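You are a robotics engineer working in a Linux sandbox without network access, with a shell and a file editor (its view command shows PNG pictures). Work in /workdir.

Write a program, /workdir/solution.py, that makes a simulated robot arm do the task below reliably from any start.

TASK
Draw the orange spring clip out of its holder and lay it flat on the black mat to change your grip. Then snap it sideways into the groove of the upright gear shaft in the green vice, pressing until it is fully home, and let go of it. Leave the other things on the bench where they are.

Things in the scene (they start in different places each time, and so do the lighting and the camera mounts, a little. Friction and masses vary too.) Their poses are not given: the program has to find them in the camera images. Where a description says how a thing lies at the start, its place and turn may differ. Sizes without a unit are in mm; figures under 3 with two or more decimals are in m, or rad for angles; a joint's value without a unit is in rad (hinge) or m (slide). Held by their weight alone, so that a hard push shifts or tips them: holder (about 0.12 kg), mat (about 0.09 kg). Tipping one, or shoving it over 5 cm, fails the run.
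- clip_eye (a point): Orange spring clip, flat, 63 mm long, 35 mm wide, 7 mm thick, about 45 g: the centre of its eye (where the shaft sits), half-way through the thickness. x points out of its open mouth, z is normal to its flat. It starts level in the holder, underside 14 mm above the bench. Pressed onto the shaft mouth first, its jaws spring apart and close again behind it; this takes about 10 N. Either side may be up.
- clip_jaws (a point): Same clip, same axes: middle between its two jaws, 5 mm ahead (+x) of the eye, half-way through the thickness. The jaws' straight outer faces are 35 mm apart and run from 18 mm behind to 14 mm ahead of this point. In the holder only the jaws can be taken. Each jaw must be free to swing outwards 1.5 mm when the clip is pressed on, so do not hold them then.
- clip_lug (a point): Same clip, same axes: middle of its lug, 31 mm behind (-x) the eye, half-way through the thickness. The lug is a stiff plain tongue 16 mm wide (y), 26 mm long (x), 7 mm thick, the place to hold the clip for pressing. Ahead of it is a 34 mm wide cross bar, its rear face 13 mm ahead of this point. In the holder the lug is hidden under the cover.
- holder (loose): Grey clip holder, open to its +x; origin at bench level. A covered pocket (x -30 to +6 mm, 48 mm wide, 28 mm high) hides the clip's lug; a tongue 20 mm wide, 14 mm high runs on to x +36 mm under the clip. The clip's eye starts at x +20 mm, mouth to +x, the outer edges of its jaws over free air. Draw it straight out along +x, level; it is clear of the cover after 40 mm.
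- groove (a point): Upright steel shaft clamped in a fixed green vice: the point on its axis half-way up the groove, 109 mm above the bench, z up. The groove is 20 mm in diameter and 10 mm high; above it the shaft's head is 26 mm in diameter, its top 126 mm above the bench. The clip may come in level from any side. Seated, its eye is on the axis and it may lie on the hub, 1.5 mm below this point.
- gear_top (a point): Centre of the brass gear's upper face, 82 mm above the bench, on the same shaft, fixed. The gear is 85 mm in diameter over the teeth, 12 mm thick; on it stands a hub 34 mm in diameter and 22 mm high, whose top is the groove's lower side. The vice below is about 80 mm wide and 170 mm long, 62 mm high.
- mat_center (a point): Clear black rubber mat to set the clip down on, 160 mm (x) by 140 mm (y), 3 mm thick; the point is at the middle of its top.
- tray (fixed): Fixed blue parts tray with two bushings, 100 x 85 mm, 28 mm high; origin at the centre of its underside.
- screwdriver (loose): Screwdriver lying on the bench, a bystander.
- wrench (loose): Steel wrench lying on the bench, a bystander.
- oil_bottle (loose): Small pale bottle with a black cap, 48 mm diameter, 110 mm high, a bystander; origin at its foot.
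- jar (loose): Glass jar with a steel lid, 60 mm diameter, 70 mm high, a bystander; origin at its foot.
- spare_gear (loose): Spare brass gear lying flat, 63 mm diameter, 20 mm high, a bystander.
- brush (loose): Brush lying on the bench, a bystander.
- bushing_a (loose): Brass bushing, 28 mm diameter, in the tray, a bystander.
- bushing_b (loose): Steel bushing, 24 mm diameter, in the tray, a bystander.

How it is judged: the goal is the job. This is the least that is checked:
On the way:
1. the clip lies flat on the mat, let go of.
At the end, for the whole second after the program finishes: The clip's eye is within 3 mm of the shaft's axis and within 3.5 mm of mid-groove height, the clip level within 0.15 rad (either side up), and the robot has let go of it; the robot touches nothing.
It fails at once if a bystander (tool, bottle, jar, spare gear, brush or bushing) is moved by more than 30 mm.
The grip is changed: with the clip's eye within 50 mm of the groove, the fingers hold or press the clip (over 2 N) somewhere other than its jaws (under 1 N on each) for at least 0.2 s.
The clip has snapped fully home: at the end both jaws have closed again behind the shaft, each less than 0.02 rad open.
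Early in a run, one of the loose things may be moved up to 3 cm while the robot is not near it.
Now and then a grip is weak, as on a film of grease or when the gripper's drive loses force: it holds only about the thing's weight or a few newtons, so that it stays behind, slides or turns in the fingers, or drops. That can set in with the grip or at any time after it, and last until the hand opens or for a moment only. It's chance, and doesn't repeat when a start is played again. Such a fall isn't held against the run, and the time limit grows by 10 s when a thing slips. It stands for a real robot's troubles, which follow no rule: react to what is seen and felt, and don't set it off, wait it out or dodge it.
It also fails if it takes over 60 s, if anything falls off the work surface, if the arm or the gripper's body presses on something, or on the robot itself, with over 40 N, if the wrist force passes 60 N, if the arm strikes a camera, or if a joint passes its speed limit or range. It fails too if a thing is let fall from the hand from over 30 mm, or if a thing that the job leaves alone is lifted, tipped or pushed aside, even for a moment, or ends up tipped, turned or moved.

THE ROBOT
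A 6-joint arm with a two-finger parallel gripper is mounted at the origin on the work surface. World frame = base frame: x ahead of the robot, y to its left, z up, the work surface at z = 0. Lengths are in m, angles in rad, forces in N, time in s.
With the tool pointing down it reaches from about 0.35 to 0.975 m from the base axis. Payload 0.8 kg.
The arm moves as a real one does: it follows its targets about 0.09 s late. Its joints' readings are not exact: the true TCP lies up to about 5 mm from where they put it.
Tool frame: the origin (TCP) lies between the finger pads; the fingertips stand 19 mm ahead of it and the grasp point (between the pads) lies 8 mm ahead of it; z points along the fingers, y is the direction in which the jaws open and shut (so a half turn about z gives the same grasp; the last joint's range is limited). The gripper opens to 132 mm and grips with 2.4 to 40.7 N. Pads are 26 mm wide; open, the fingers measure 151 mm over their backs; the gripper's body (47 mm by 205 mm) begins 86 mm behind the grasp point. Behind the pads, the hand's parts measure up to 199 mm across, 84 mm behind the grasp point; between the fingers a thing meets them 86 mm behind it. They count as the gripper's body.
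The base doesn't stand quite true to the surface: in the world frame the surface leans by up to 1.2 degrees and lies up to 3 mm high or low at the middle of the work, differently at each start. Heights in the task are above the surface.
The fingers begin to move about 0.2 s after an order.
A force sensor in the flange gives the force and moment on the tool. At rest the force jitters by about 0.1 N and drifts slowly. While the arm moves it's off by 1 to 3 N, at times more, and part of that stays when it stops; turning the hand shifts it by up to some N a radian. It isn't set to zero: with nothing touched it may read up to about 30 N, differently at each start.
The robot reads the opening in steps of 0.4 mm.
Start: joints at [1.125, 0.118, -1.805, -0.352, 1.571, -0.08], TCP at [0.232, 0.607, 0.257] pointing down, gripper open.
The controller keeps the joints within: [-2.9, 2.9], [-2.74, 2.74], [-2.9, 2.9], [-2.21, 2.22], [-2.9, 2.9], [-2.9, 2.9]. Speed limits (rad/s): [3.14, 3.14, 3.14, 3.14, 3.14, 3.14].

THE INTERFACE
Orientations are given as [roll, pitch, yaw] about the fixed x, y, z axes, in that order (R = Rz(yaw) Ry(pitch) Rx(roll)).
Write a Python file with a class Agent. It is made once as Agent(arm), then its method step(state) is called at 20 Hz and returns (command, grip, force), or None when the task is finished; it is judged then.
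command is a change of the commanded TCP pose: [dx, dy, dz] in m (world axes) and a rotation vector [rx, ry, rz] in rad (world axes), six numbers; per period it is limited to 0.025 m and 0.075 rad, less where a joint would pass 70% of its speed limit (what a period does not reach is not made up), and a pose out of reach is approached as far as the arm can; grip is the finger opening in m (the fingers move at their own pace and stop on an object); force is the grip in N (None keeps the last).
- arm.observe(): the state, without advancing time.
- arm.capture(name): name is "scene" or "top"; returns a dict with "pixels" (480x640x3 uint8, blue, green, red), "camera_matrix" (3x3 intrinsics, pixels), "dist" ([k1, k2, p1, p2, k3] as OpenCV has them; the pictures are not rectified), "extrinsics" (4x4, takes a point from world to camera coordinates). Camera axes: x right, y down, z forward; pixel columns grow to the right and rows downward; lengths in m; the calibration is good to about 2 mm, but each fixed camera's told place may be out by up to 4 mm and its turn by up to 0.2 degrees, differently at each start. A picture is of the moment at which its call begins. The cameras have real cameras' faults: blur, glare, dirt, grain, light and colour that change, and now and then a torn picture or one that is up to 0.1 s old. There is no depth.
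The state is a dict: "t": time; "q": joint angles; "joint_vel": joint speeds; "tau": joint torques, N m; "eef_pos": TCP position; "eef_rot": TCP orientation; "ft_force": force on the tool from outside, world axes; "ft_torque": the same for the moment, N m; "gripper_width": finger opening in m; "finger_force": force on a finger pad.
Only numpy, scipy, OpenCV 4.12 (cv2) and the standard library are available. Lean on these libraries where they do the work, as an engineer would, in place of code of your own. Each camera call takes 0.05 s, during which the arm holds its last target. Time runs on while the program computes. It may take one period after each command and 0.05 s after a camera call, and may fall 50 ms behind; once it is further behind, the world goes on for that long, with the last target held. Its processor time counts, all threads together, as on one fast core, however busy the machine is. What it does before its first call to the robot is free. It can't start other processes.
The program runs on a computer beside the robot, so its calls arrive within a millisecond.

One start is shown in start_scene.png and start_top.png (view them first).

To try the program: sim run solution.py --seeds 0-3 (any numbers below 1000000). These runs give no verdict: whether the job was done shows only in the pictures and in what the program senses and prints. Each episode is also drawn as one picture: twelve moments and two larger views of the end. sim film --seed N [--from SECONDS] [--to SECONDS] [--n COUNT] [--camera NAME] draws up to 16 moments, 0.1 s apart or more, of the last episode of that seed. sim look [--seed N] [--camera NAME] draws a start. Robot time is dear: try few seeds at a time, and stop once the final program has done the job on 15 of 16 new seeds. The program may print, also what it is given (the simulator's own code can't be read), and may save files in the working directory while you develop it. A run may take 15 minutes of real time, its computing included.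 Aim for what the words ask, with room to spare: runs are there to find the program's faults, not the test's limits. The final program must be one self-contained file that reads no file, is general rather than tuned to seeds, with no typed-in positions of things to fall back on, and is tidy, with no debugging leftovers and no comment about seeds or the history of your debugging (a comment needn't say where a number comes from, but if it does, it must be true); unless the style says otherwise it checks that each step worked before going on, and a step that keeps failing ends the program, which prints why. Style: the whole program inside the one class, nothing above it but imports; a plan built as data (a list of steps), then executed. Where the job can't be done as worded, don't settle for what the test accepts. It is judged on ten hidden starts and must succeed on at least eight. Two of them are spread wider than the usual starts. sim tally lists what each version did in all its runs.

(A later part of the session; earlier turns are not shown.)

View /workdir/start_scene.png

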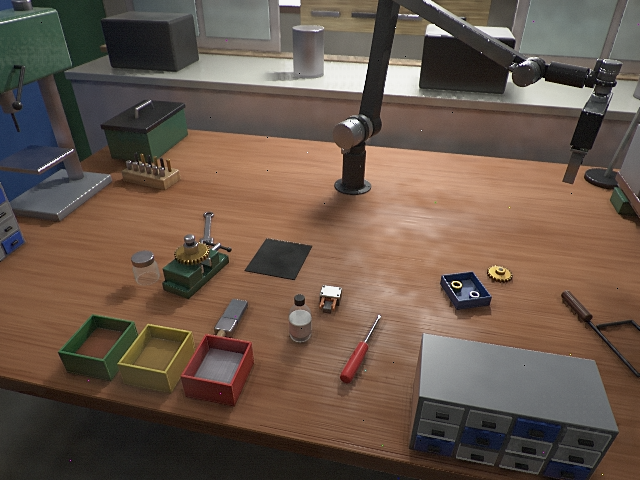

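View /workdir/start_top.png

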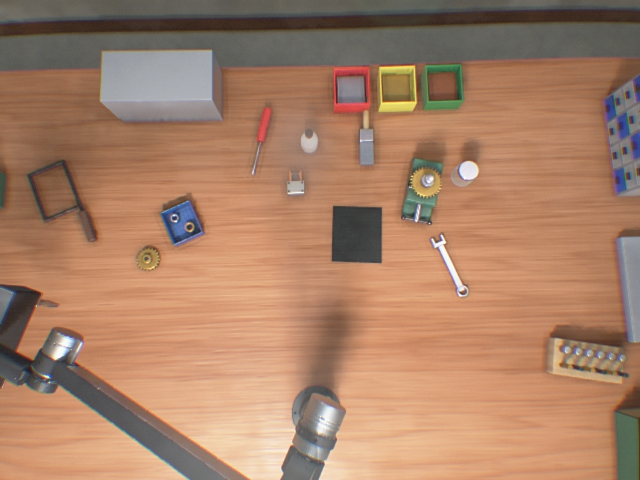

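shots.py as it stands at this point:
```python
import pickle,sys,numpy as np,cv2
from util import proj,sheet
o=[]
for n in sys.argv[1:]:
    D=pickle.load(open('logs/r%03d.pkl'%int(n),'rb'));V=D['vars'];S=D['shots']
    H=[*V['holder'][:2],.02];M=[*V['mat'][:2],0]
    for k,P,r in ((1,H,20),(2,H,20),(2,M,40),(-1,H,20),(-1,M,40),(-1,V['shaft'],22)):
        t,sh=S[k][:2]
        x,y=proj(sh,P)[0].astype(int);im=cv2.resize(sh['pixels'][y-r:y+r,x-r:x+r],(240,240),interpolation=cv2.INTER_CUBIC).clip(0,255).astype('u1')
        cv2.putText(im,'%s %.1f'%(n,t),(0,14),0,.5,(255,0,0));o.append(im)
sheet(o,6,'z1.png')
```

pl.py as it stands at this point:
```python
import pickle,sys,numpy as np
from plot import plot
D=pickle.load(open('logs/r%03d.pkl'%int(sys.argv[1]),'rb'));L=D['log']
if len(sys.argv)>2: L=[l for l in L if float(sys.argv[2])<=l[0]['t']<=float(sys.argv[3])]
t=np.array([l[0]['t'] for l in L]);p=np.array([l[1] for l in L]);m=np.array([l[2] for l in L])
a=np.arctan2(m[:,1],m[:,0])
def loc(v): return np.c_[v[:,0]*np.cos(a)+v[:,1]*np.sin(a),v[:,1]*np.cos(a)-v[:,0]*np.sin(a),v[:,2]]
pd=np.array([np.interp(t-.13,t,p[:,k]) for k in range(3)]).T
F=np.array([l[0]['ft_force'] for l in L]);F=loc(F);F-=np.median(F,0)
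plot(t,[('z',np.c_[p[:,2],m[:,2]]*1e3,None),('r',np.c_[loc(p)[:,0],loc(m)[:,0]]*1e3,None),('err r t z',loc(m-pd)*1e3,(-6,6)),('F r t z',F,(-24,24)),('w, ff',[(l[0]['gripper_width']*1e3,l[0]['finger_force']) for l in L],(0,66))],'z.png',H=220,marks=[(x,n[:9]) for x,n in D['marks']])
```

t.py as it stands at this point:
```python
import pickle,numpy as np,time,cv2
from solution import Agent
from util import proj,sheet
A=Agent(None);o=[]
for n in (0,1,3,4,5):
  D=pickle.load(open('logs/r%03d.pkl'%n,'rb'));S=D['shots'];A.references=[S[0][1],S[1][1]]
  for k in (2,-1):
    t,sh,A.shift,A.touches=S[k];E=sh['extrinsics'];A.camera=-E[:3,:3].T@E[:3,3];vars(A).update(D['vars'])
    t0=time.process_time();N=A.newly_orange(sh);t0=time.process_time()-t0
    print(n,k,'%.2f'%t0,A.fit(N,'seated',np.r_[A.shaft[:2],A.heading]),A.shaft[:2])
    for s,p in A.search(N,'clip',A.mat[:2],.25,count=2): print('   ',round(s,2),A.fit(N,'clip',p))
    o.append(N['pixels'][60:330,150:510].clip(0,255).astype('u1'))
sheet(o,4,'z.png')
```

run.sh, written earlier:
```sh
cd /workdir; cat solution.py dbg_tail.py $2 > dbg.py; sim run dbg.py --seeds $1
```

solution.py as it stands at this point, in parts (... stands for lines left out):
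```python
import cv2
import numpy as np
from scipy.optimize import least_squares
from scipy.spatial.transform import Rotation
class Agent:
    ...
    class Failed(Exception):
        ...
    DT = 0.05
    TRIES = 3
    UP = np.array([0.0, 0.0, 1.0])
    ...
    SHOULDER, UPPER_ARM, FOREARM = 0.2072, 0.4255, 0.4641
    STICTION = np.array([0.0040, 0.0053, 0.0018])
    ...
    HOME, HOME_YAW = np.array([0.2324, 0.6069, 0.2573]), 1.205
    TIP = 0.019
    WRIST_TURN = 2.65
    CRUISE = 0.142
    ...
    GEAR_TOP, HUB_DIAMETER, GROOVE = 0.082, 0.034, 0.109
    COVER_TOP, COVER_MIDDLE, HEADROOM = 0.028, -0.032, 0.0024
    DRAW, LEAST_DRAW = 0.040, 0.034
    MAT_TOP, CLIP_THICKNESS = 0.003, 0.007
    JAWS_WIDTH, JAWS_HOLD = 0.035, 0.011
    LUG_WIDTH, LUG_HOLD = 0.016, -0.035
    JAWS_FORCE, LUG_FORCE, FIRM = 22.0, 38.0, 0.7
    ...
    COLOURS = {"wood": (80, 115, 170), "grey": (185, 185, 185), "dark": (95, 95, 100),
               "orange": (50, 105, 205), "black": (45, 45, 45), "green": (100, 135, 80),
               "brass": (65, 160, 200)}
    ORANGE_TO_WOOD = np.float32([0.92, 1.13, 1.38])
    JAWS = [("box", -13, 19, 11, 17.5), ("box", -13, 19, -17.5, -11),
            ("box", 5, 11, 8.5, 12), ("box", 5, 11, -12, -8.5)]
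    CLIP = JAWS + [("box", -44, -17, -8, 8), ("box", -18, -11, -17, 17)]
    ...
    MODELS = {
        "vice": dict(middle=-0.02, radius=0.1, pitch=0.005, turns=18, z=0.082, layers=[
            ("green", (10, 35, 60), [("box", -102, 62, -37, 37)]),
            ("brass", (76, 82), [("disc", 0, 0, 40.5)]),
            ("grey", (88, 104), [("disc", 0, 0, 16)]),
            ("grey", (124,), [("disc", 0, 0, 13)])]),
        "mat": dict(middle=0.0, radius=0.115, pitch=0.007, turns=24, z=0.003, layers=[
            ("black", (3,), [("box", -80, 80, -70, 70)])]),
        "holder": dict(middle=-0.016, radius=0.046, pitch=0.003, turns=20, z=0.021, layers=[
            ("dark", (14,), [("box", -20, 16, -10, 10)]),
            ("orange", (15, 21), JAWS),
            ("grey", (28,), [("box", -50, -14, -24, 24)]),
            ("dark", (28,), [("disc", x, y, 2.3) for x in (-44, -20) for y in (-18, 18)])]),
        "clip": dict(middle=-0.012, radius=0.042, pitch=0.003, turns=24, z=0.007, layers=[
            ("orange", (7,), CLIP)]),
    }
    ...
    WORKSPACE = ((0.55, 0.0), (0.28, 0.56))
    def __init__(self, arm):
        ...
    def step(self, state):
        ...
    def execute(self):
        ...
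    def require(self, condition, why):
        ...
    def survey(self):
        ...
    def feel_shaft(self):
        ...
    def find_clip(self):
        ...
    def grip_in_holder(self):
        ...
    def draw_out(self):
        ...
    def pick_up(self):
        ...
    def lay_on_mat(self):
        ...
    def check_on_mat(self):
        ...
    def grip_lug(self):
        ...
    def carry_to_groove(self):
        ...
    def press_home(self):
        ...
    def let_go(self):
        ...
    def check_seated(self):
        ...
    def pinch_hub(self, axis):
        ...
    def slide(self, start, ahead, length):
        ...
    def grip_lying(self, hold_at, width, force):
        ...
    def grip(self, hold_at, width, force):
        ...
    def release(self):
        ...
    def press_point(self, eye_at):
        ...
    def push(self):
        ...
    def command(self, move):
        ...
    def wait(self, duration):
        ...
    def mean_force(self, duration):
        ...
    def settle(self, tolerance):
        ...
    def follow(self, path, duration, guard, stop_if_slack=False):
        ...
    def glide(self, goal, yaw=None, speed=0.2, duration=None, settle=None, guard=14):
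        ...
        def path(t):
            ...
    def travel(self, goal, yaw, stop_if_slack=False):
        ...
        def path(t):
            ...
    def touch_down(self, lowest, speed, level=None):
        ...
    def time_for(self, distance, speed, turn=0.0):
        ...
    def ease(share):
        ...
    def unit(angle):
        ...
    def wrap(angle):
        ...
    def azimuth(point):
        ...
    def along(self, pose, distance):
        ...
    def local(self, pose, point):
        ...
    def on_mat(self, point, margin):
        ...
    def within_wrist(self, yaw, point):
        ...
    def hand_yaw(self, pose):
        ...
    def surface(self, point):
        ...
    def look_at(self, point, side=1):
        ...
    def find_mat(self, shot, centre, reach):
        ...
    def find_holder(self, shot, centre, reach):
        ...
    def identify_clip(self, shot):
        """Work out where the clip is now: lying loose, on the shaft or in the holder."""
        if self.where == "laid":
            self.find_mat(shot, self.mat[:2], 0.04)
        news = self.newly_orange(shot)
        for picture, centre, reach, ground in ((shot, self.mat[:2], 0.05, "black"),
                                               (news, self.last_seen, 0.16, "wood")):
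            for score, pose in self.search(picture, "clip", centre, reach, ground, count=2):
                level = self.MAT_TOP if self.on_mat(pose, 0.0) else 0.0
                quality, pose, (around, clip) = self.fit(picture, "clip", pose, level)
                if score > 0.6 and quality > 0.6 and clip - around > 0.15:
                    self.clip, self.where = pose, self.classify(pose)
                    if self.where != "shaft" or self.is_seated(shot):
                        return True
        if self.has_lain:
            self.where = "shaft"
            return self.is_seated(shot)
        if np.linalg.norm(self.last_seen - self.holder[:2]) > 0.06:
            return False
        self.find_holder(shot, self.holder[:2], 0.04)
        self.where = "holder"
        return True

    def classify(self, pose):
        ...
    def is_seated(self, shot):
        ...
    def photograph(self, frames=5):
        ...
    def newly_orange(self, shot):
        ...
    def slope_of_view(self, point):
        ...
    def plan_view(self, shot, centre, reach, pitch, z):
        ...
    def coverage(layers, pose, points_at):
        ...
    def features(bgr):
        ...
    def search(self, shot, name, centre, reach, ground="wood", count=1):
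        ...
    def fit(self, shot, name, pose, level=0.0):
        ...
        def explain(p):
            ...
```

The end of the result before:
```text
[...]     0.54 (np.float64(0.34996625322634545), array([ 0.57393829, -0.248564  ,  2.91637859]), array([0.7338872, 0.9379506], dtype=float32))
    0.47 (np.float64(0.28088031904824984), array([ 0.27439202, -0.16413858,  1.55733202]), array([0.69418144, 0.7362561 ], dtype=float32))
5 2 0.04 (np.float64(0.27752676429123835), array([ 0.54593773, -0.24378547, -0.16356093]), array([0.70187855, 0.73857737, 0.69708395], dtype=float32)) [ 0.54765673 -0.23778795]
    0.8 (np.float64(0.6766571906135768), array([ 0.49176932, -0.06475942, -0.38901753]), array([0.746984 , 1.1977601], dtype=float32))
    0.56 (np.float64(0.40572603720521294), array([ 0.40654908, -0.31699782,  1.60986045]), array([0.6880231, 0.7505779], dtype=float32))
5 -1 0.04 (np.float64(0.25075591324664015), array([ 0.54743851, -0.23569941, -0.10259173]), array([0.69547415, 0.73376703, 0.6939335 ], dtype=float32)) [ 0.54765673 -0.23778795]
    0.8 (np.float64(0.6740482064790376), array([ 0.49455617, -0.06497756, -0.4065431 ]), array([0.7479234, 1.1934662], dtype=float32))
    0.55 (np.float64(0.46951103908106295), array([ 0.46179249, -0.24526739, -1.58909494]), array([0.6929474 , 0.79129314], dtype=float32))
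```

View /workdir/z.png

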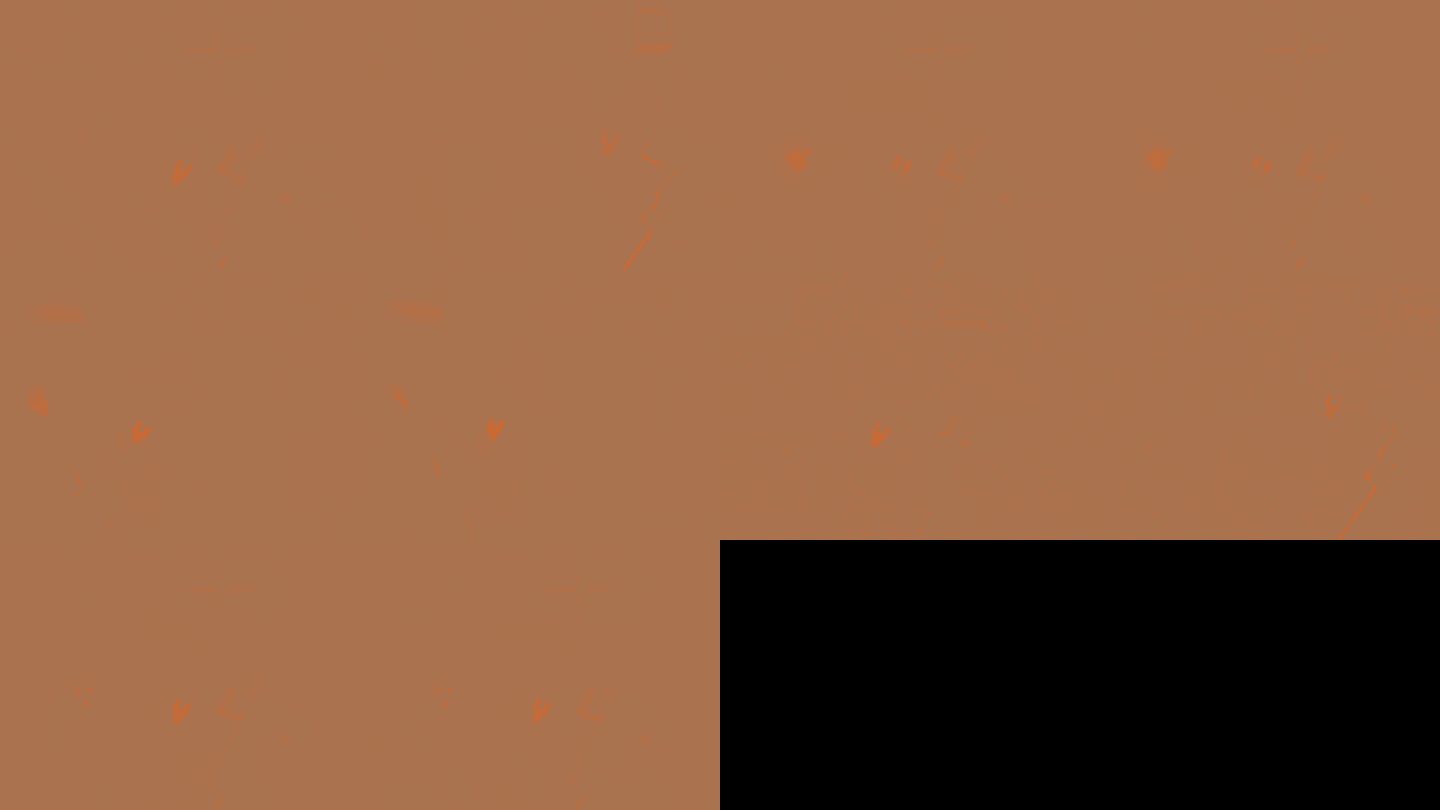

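```bash
cd /workdir; sed -i 's/score > 0.6 and quality > 0.6 and/score > 0.62 and quality > 0.52 and/' solution.py; bash run.sh 4-11 | grep -v drawn
```

```text
seed 4: ran (35.73 s, 0.43 s of it while the program computed)
  peaks (forces smoothed over 0.04 s; joint_speed as a share of its limit): {'wrist_N': 19.22, 'joint_speed': 0.47}
  printed:
    /workdir/logs/r009.pkl
    18.6 draw [40.0125  0.    ] z -0.2..0.0 w 34.1
    24.2 clip q0.93 [ 0.4934  0.022  -0.3353] [0.15 0.89]
    24.2 placed err [-1.5139  1.6946] yaw -0.000
    32.2 met -1.7 short -2.6 rise 0.0 clip_h 2.7
    34.4 seated q0.88 [ 0.4938 -0.1654 -0.3894] [0.72 1.1  0.71]
    The clip is seated on the shaft.
    survey@0.0 feel@0.3 find@10.8 grip@11.1 draw@17.0 lay@18.6 check@22.3 grip@24.2 carry@27.4 press@29.2 let@32.2 check@33.0
    shift [0.0026 0.0041] touch [0.0055 0.004  0.005 ]
seed 5: ran (37.32 s, 0.42 s of it while the program computed)
  peaks (forces smoothed over 0.04 s; joint_speed as a share of its limit): {'wrist_N': 21.3, 'joint_speed': 0.47}
  printed:
    /workdir/logs/r011.pkl
    19.2 draw [40.0084  0.    ] z -0.1..0.0 w 33.8
    25.8 clip q0.86 [ 0.4391 -0.1006 -0.1553] [-0.03  0.54]
    25.8 placed err [-4.1776  2.1759] yaw -0.030
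    33.8 met 0.7 short 0.4 rise 0.0 clip_h 2.8
    36.0 seated q0.81 [ 0.686  -0.0847 -0.1295] [0.75 1.25 0.69]
    The clip is seated on the shaft.
    survey@0.0 feel@0.3 find@10.8 grip@11.2 draw@17.6 lay@19.2 check@23.9 grip@25.8 carry@29.3 press@31.2 let@33.8 check@34.5
    shift [0.0023 0.0029] touch [ 0.0005  0.0072 -0.0005]
seed 6: ran (38.69 s, 0.54 s of it while the program computed)
  peaks (forces smoothed over 0.04 s; joint_speed as a share of its limit): {'wrist_N': 16.85, 'joint_speed': 0.47}
  printed:
    /workdir/logs/r010.pkl
    20.8 draw [40.0026  0.    ] z -0.2..0.0 w 34.1
    26.9 clip q0.90 [ 0.5152  0.0677 -0.5741] [0.13 0.85]
    26.9 placed err [0.6038 1.9855] yaw -0.052
    35.2 met 1.6 short 0.4 rise 0.0 clip_h 2.7
    37.4 seated q0.64 [ 0.5812 -0.3255 -0.5217] [0.73 1.02 0.69]
    The clip is seated on the shaft.
    survey@0.0 feel@0.3 find@11.6 grip@11.8 draw@19.2 lay@20.8 check@25.0 grip@26.9 carry@30.1 press@32.5 let@35.2 check@35.9
    shift [0.0036 0.0048] touch [0.0025 0.0053 0.0047]
seed 7: ran (36.98 s, 0.42 s of it while the program computed)
  peaks (forces smoothed over 0.04 s; joint_speed as a share of its limit): {'wrist_N': 18.61, 'joint_speed': 0.47}
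  printed:
    /workdir/logs/r008.pkl
    19.0 draw [39.9512  0.    ] z -0.0..0.1 w 33.8
    24.8 clip q0.89 [ 0.4272 -0.0113 -0.412 ] [0.16 0.73]
    24.8 placed err [0.3666 0.7003] yaw 0.002
    33.4 met 0.9 short -0.3 rise 0.0 clip_h 2.4
    35.7 seated q0.69 [ 0.5023 -0.2148 -0.5099] [0.71 1.02 0.72]
    The clip is seated on the shaft.
    survey@0.0 feel@0.3 find@11.3 grip@11.6 draw@17.4 lay@19.0 check@22.9 grip@24.8 carry@28.1 press@29.9 let@33.4 check@34.2
    shift [0.0035 0.0034] touch [0.0003 0.0054 0.0025]
seed 8: ran (29.59 s, 0.39 s of it while the program computed)
  peaks (forces smoothed over 0.04 s; joint_speed as a share of its limit): {'wrist_N': 7.81, 'joint_speed': 0.47}
  printed:
    /workdir/logs/r012.pkl
    21.0 draw [40.4581  0.    ] z -0.2..0.0 w 33.8
    26.9 s: could not check that it lies flat: the mat is not to be seen; trying again
    27.4 s: could not find the clip: the mat is not to be seen; trying again
    27.8 s: could not find the clip: the mat is not to be seen; trying again
    Giving up: could not find the clip: the mat is not to be seen
    survey@0.0 feel@0.3 find@11.6 grip@11.8 draw@19.4 lay@21.0 check@25.1 find@26.9 find@27.4 find@27.8
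    shift [0.0037 0.0029] touch [0.0026 0.0019]
seed 9: ran (38.83 s, 0.38 s of it while the program computed)
  peaks (forces smoothed over 0.04 s; joint_speed as a share of its limit): {'wrist_N': 18.42, 'joint_speed': 0.47}
  printed:
    /workdir/logs/r013.pkl
    20.7 draw [40.3817  0.    ] z -0.2..0.1 w 33.8
    26.5 clip q0.77 [ 0.5085  0.0294 -0.475 ] [0.13 0.38]
    26.5 clip q0.25 [ 0.4635  0.0396 -3.0439] [0.13 0.3 ]
    26.5 clip q0.80 [ 0.5097  0.0296 -0.4908] [0.73 1.12]
    26.5 placed err [-2.4477  3.2664] yaw -0.072
    35.3 met -2.4 short -2.6 rise 0.0 clip_h 2.6
    37.5 seated q0.39 [ 0.5927 -0.2617 -0.3313] [0.72 0.87 0.68]
    The clip is seated on the shaft.
    survey@0.0 feel@0.3 find@11.3 grip@11.6 draw@19.1 lay@20.7 check@24.6 grip@26.5 carry@30.3 press@32.3 let@35.3 check@36.1
    shift [-0.002   0.0005] touch [ 0.0025 -0.0014  0.001 ]
seed 10: ran (37.48 s, 0.38 s of it while the program computed)
  peaks (forces smoothed over 0.04 s; joint_speed as a share of its limit): {'wrist_N': 19.68, 'joint_speed': 0.47}
  printed:
    /workdir/logs/r014.pkl
    20.0 draw [39.9622  0.    ] z -0.2..0.1 w 33.8
    25.6 clip q0.88 [ 0.5609 -0.1144 -0.566 ] [0.11 0.73]
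    25.6 placed err [-1.3539  1.0342] yaw -0.028
    34.0 met -1.1 short -1.8 rise 0.0 clip_h 3.0
    36.2 seated q0.79 [ 0.5652 -0.3308 -0.5421] [0.72 1.16 0.69]
    The clip is seated on the shaft.
    survey@0.0 feel@0.3 find@11.7 grip@12.0 draw@18.4 lay@20.0 check@23.7 grip@25.6 carry@29.2 press@31.1 let@34.0 check@34.7
    shift [0.0039 0.0028] touch [0.0004 0.0042 0.0023]
seed 11: ran (45.57 s, 0.97 s of it while the program computed)
  peaks (forces smoothed over 0.04 s; joint_speed as a share of its limit): {'wrist_N': 17.93, 'joint_speed': 0.47}
  printed:
    /workdir/logs/r015.pkl
    20.0 draw [40.0769  0.    ] z -0.0..0.2 w 34.1
    25.3 clip q0.86 [ 0.5226 -0.1028 -0.5776] [0.06 0.43]
    25.3 placed err [-0.5425 -0.3932] yaw 0.006
    33.3 met 1.2 short 0.2 rise 0.0 clip_h 2.7
    35.5 seated q0.22 [ 0.5072 -0.3247 -0.5604] [0.68 0.72 0.68]
    35.5 s: could not check that it is seated: the clip is not seen on the shaft; trying again
    36.0 clip q0.40 [ 0.4698 -0.0959 -0.9104] [0.01 0.01]
    36.0 clip q0.36 [ 0.4745 -0.1042 -1.8386] [0.01 0.01]
    36.0 clip q0.45 [ 0.5149 -0.3233 -3.1512] [0.72 0.94]
    36.0 clip q0.38 [ 0.3662 -0.4542  0.0259] [0.69 0.79]
    36.0 seated q0.46 [ 0.5197 -0.3244 -0.5147] [0.79 0.78 0.67]
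    37.8 clip q0.63 [ 0.5517 -0.1222  0.9519] [0.01 0.04]
    37.8 clip q0.44 [ 0.4923 -0.138   2.2964] [0.02 0.01]
    37.8 clip q0.37 [ 0.4943 -0.3293  2.945 ] [0.69 0.79]
    37.8 clip q0.34 [ 0.4685 -0.2535  0.8089] [0.68 0.73]
    37.8 seated q0.31 [ 0.5058 -0.3244 -0.8892] [0.69 0.77 0.68]
    37.8 s: could not find the clip: it is not to be seen; trying again
    39.5 clip q0.66 [ 0.5661 -0.1224 -1.2087] [0.01 0.01]
    39.5 clip q0.70 [ 0.5708 -0.1039 -0.9049] [0.01 0.01]
    39.5 clip q0.41 [ 0.5089 -0.1943 -2.9026] [0.71 0.78]
    39.5 clip q0.36 [ 0.5117 -0.324  -2.9273] [0.72 0.87]
    39.5 seated q0.42 [ 0.504  -0.3236 -1.2885] [0.73 0.87 0.69]
    40.1 seated q0.24 [ 0.5072 -0.3246 -0.5553] [0.68 0.73 0.68]
    40.1 s: could not check that it is seated: the clip is not seen on the shaft; trying again
    40.5 clip q0.63 [ 0.5427 -0.0968 -1.883 ] [0.01 0.02]
    40.5 clip q0.56 [ 0.5454 -0.1135  1.6153] [0.01 0.01]
    40.5 clip q0.52 [ 0.4488 -0.1831 -3.0882] [0.71 0.77]
    40.5 clip q0.38 [ 0.498  -0.1926 -0.4354] [0.72 0.77]
    40.5 seated q0.26 [ 0.5062 -0.3237 -0.2721] [0.7  0.78 0.69]
    42.4 clip q0.59 [ 0.5497 -0.1204  0.9339] [0.01 0.04]
    42.4 clip q0.24 [ 0.515  -0.1259  1.3961] [0.04 0.02]
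    42.4 clip q0.50 [ 0.5997 -0.4609 -1.2349] [0.7  0.76]
    42.4 clip q0.42 [ 0.5104 -0.3243 -2.895 ] [0.7  0.85]
    42.4 seated q0.36 [ 0.5037 -0.3236 -1.2837] [0.73 0.83 0.68]
    44.2 seated q0.26 [ 0.5055 -0.3226 -0.0839] [0.72 0.81 0.69]
    Giving up: could not check that it is seated: the clip is not seen on the shaft
    survey@0.0 feel@0.3 find@11.8 grip@12.2 draw@18.4 lay@20.0 check@23.5 grip@25.3 carry@28.8 press@30.6 let@33.3 check@34.1 find@35.5 find@37.8 check@39.5 find@40.1 check@42.4
    shift [0.0047 0.0039] touch [ 0.0015 -0.0014 -0.0004]
8 run
```

```bash
cd /workdir; python3 shots.py 9 11 10 12 13 15; python3 pl.py 9 26 35
```

View /workdir/z1.png

View /workdir/z.png

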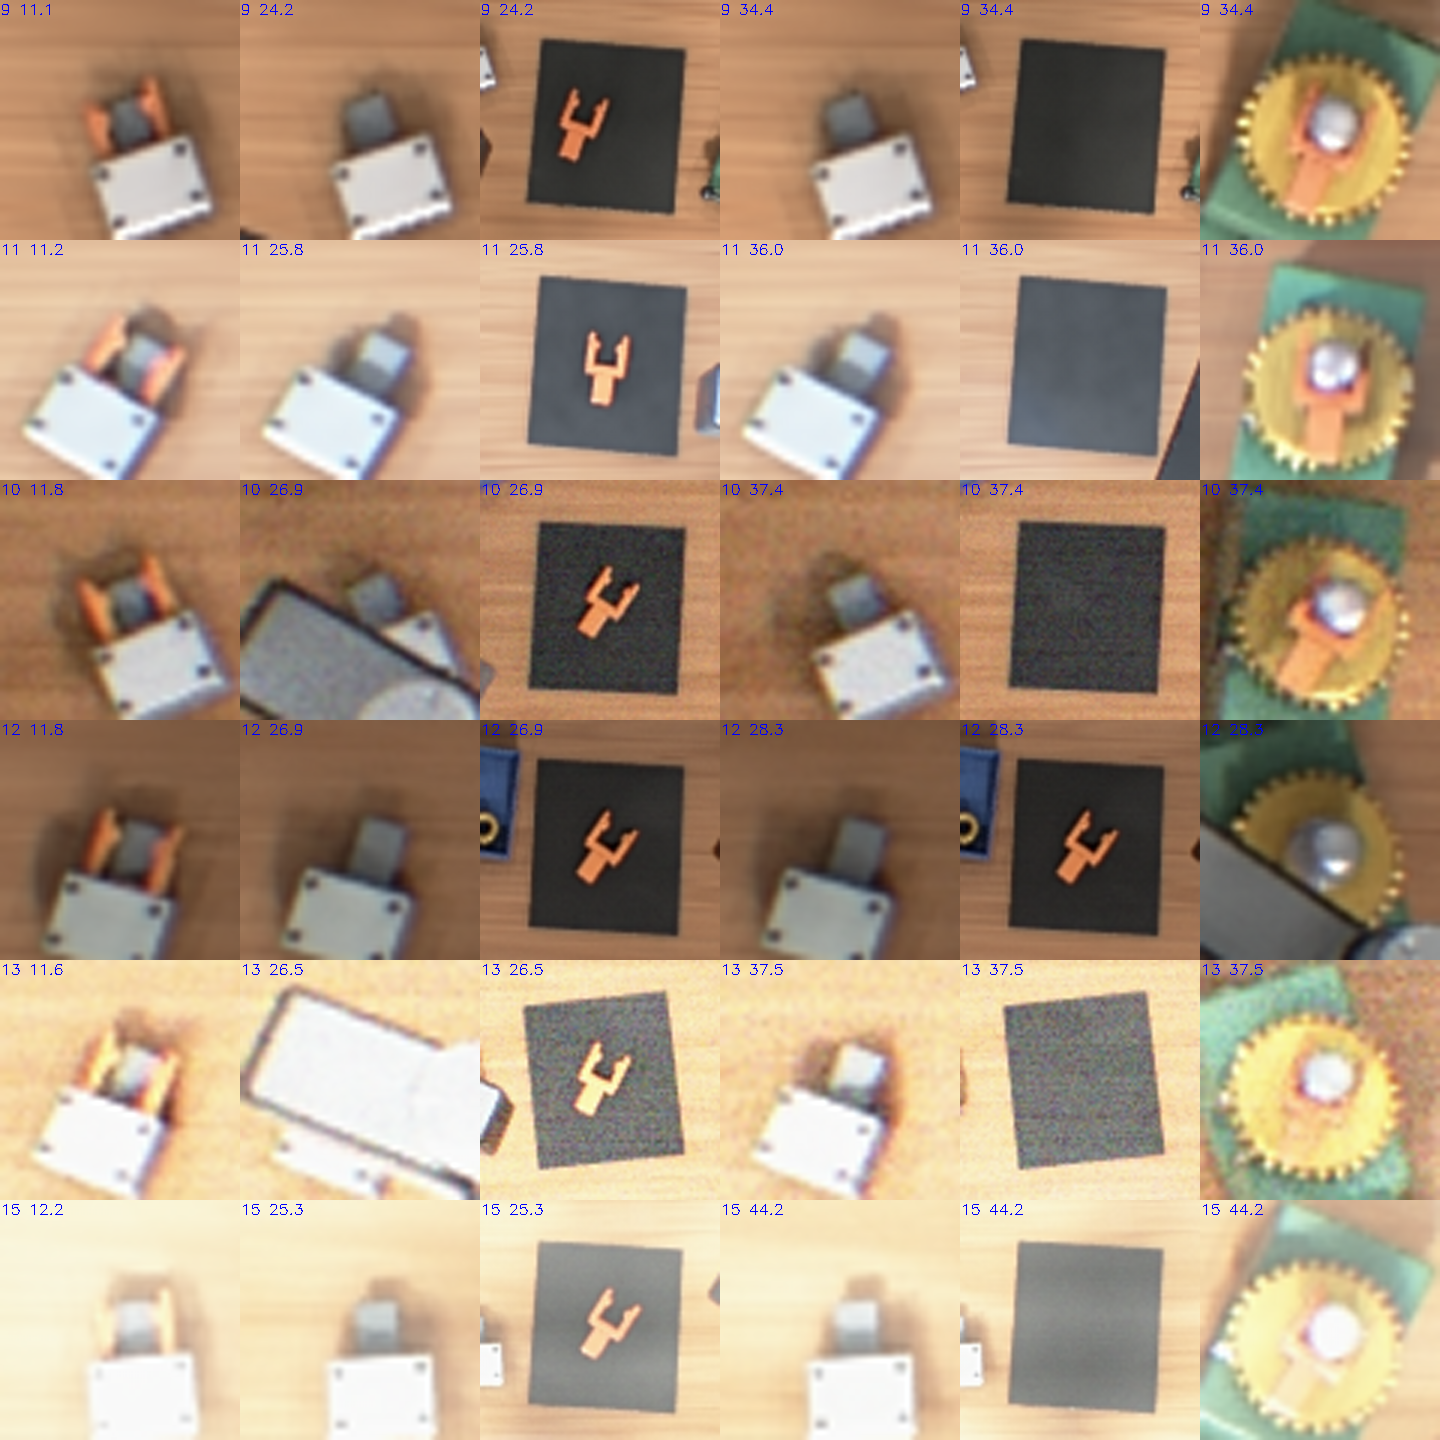

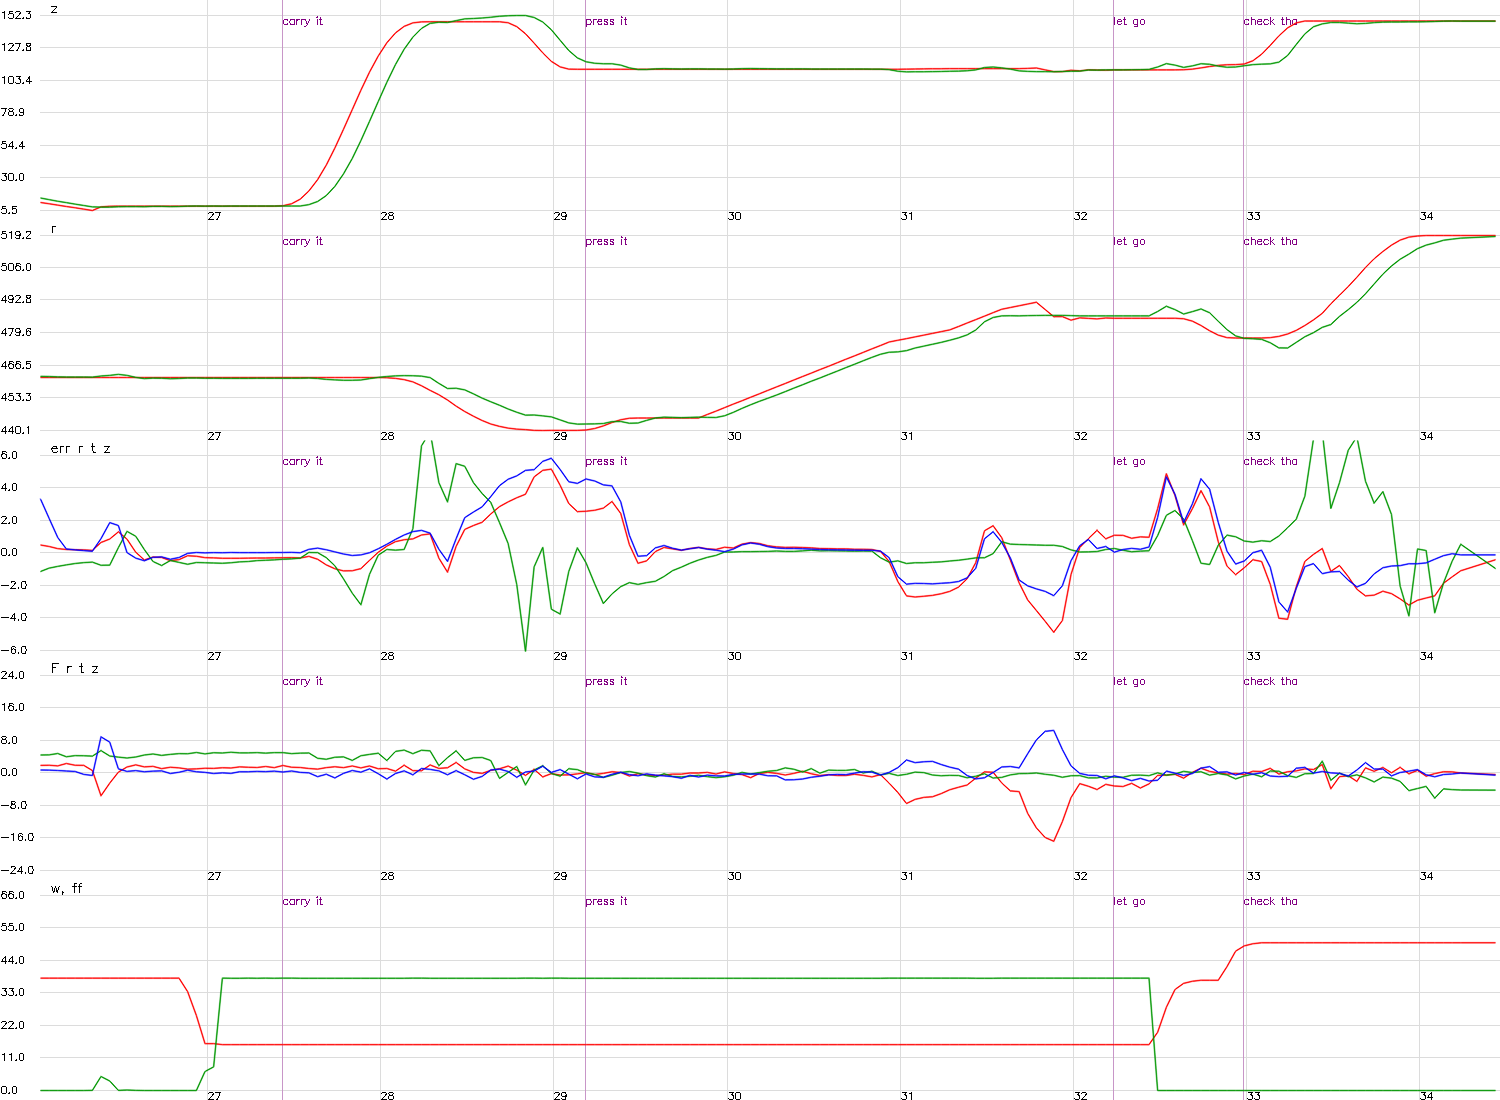

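```bash
cd /workdir; cat > t.py <<'E'
import pickle,numpy as np,time,cv2,glob
from solution import Agent
A=Agent(None)
for f in sorted(glob.glob('logs/r*.pkl')):
  try: D=pickle.load(open(f,'rb'));S=D['shots'];S[2]
  except Exception: continue
  for k in sorted({2,min(3,len(S)-1),len(S)-1}):
    t,sh,A.shift,A.touches=S[k];E=sh['extrinsics'];A.camera=-E[:3,:3].T@E[:3,3];vars(A).update(D['vars'])
    N=dict(sh,pixels=128*(sh['pixels']+12)/(S[0][1]['pixels']+12))
    q,p,c=A.fit(N,'seated',np.r_[A.shaft[:2],A.heading])
    m=[x for x in D['marks'] if x[0]<t][-1][1]
    print(f[-8:],k,m[:24].ljust(24),'%.2f'%q,((p[:2]-A.shaft[:2])*1e3).round(1),'%.2f'%(p[2]-A.heading),(c-c[0]).round(2))
E
OMP_NUM_THREADS=1 OPENBLAS_NUM_THREADS=1 python3 t.py
```

```text
r000.pkl 2 check that it lies flat  0.22 [  0.3 -10.8] -0.10 [0.   0.05 0.05]
r000.pkl 3 check that it is seated  0.30 [ 3.4 -0.9] 0.03 [0.   0.24 0.01]
r000.pkl 6 find the clip            0.31 [ 3.4 -0.9] 0.03 [0.   0.24 0.01]
r001.pkl 2 check that it lies flat  0.22 [ -3.2 -10.5] -0.06 [0.   0.05 0.04]
r001.pkl 3 find the clip            0.22 [ -2.9 -10.6] 0.00 [0.   0.06 0.04]
r001.pkl 5 find the clip            0.22 [ -4.9 -12.2] -0.14 [0.   0.05 0.05]
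r002.pkl 2 survey the bench         0.39 [-12.6   4.1] 0.02 [ 0.   -0.02  0.15]
r002.pkl 3 survey the bench         0.39 [-12.6   4.2] 0.02 [ 0.   -0.01  0.15]
r003.pkl 2 check that it lies flat  0.08 [14.2 -2.8] 0.02 [0. 0. 0.]
r003.pkl 3 find the clip            0.08 [-13.    2.3] 0.01 [ 0.   -0.    0.01]
r003.pkl 4 find the clip            0.08 [ 6.1 -5.7] 0.42 [0.   0.01 0.  ]
r004.pkl 2 check that it lies flat  0.44 [-9.9  6.5] -0.04 [ 0.   -0.38  0.22]
r004.pkl 3 check that it is seated  0.39 [ 3.2 -0.5] 0.16 [0.   0.32 0.01]
r004.pkl 6 find the clip            0.40 [ 3.  -0.5] 0.17 [0.   0.32 0.02]
r005.pkl 2 check that it lies flat  0.22 [ -2.8 -10.2] -0.07 [0.   0.05 0.05]
r005.pkl 3 find the clip            0.21 [-1.1  0.3] 0.26 [0.   0.04 0.05]
r008.pkl 2 check that it lies flat  0.37 [-5.1  7.2] 0.06 [0.   0.04 0.02]
r008.pkl 3 check that it is seated  0.34 [ 2.8 -0.8] -0.01 [0.   0.26 0.02]
r009.pkl 2 check that it lies flat  0.20 [-6.7  0. ] -0.71 [ 0.  0. -0.]
r009.pkl 3 check that it is seated  0.38 [ 3.3 -0.8] -0.03 [0.   0.24 0.03]
r010.pkl 2 check that it lies flat  0.08 [-8.8  7. ] -0.15 [0.   0.02 0.01]
r010.pkl 3 check that it is seated  0.39 [2.4 0.4] 0.05 [ 0.    0.33 -0.  ]
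r011.pkl 2 check that it lies flat  0.45 [-1.  -0.9] -0.16 [ 0. -0. -0.]
r011.pkl 3 check that it is seated  0.43 [ 2.4 -1. ] -0.00 [ 0.    0.33 -0.  ]
r012.pkl 2 check that it lies flat  0.34 [-10.    0.8] 0.38 [ 0.   -0.14  0.19]
r012.pkl 3 find the clip            0.32 [-10.3   1.1] 0.40 [ 0.   -0.12  0.19]
r012.pkl 5 find the clip            0.33 [-10.2   0. ] 0.42 [ 0.   -0.09  0.19]
r013.pkl 2 check that it lies flat  0.21 [-6.3 -1. ] -0.37 [ 0.    0.03 -0.  ]
r013.pkl 3 check that it is seated  0.28 [ 3.8 -1.8] 0.08 [0.   0.2  0.01]
r014.pkl 2 check that it lies flat  0.48 [-5.3 12.5] 0.41 [ 0.   -0.09  0.4 ]
r014.pkl 3 check that it is seated  0.37 [ 2.8 -0.6] 0.04 [ 0.    0.29 -0.01]
r015.pkl 2 check that it lies flat  0.51 [-4.6  5.1] 0.35 [0.   0.02 0.27]
r015.pkl 3 check that it is seated  0.27 [-1.2  7.8] 0.60 [0.   0.04 0.12]
r015.pkl 10 check that it is seated  0.21 [0.5 1.1] 0.43 [ 0.    0.1  -0.01]
```

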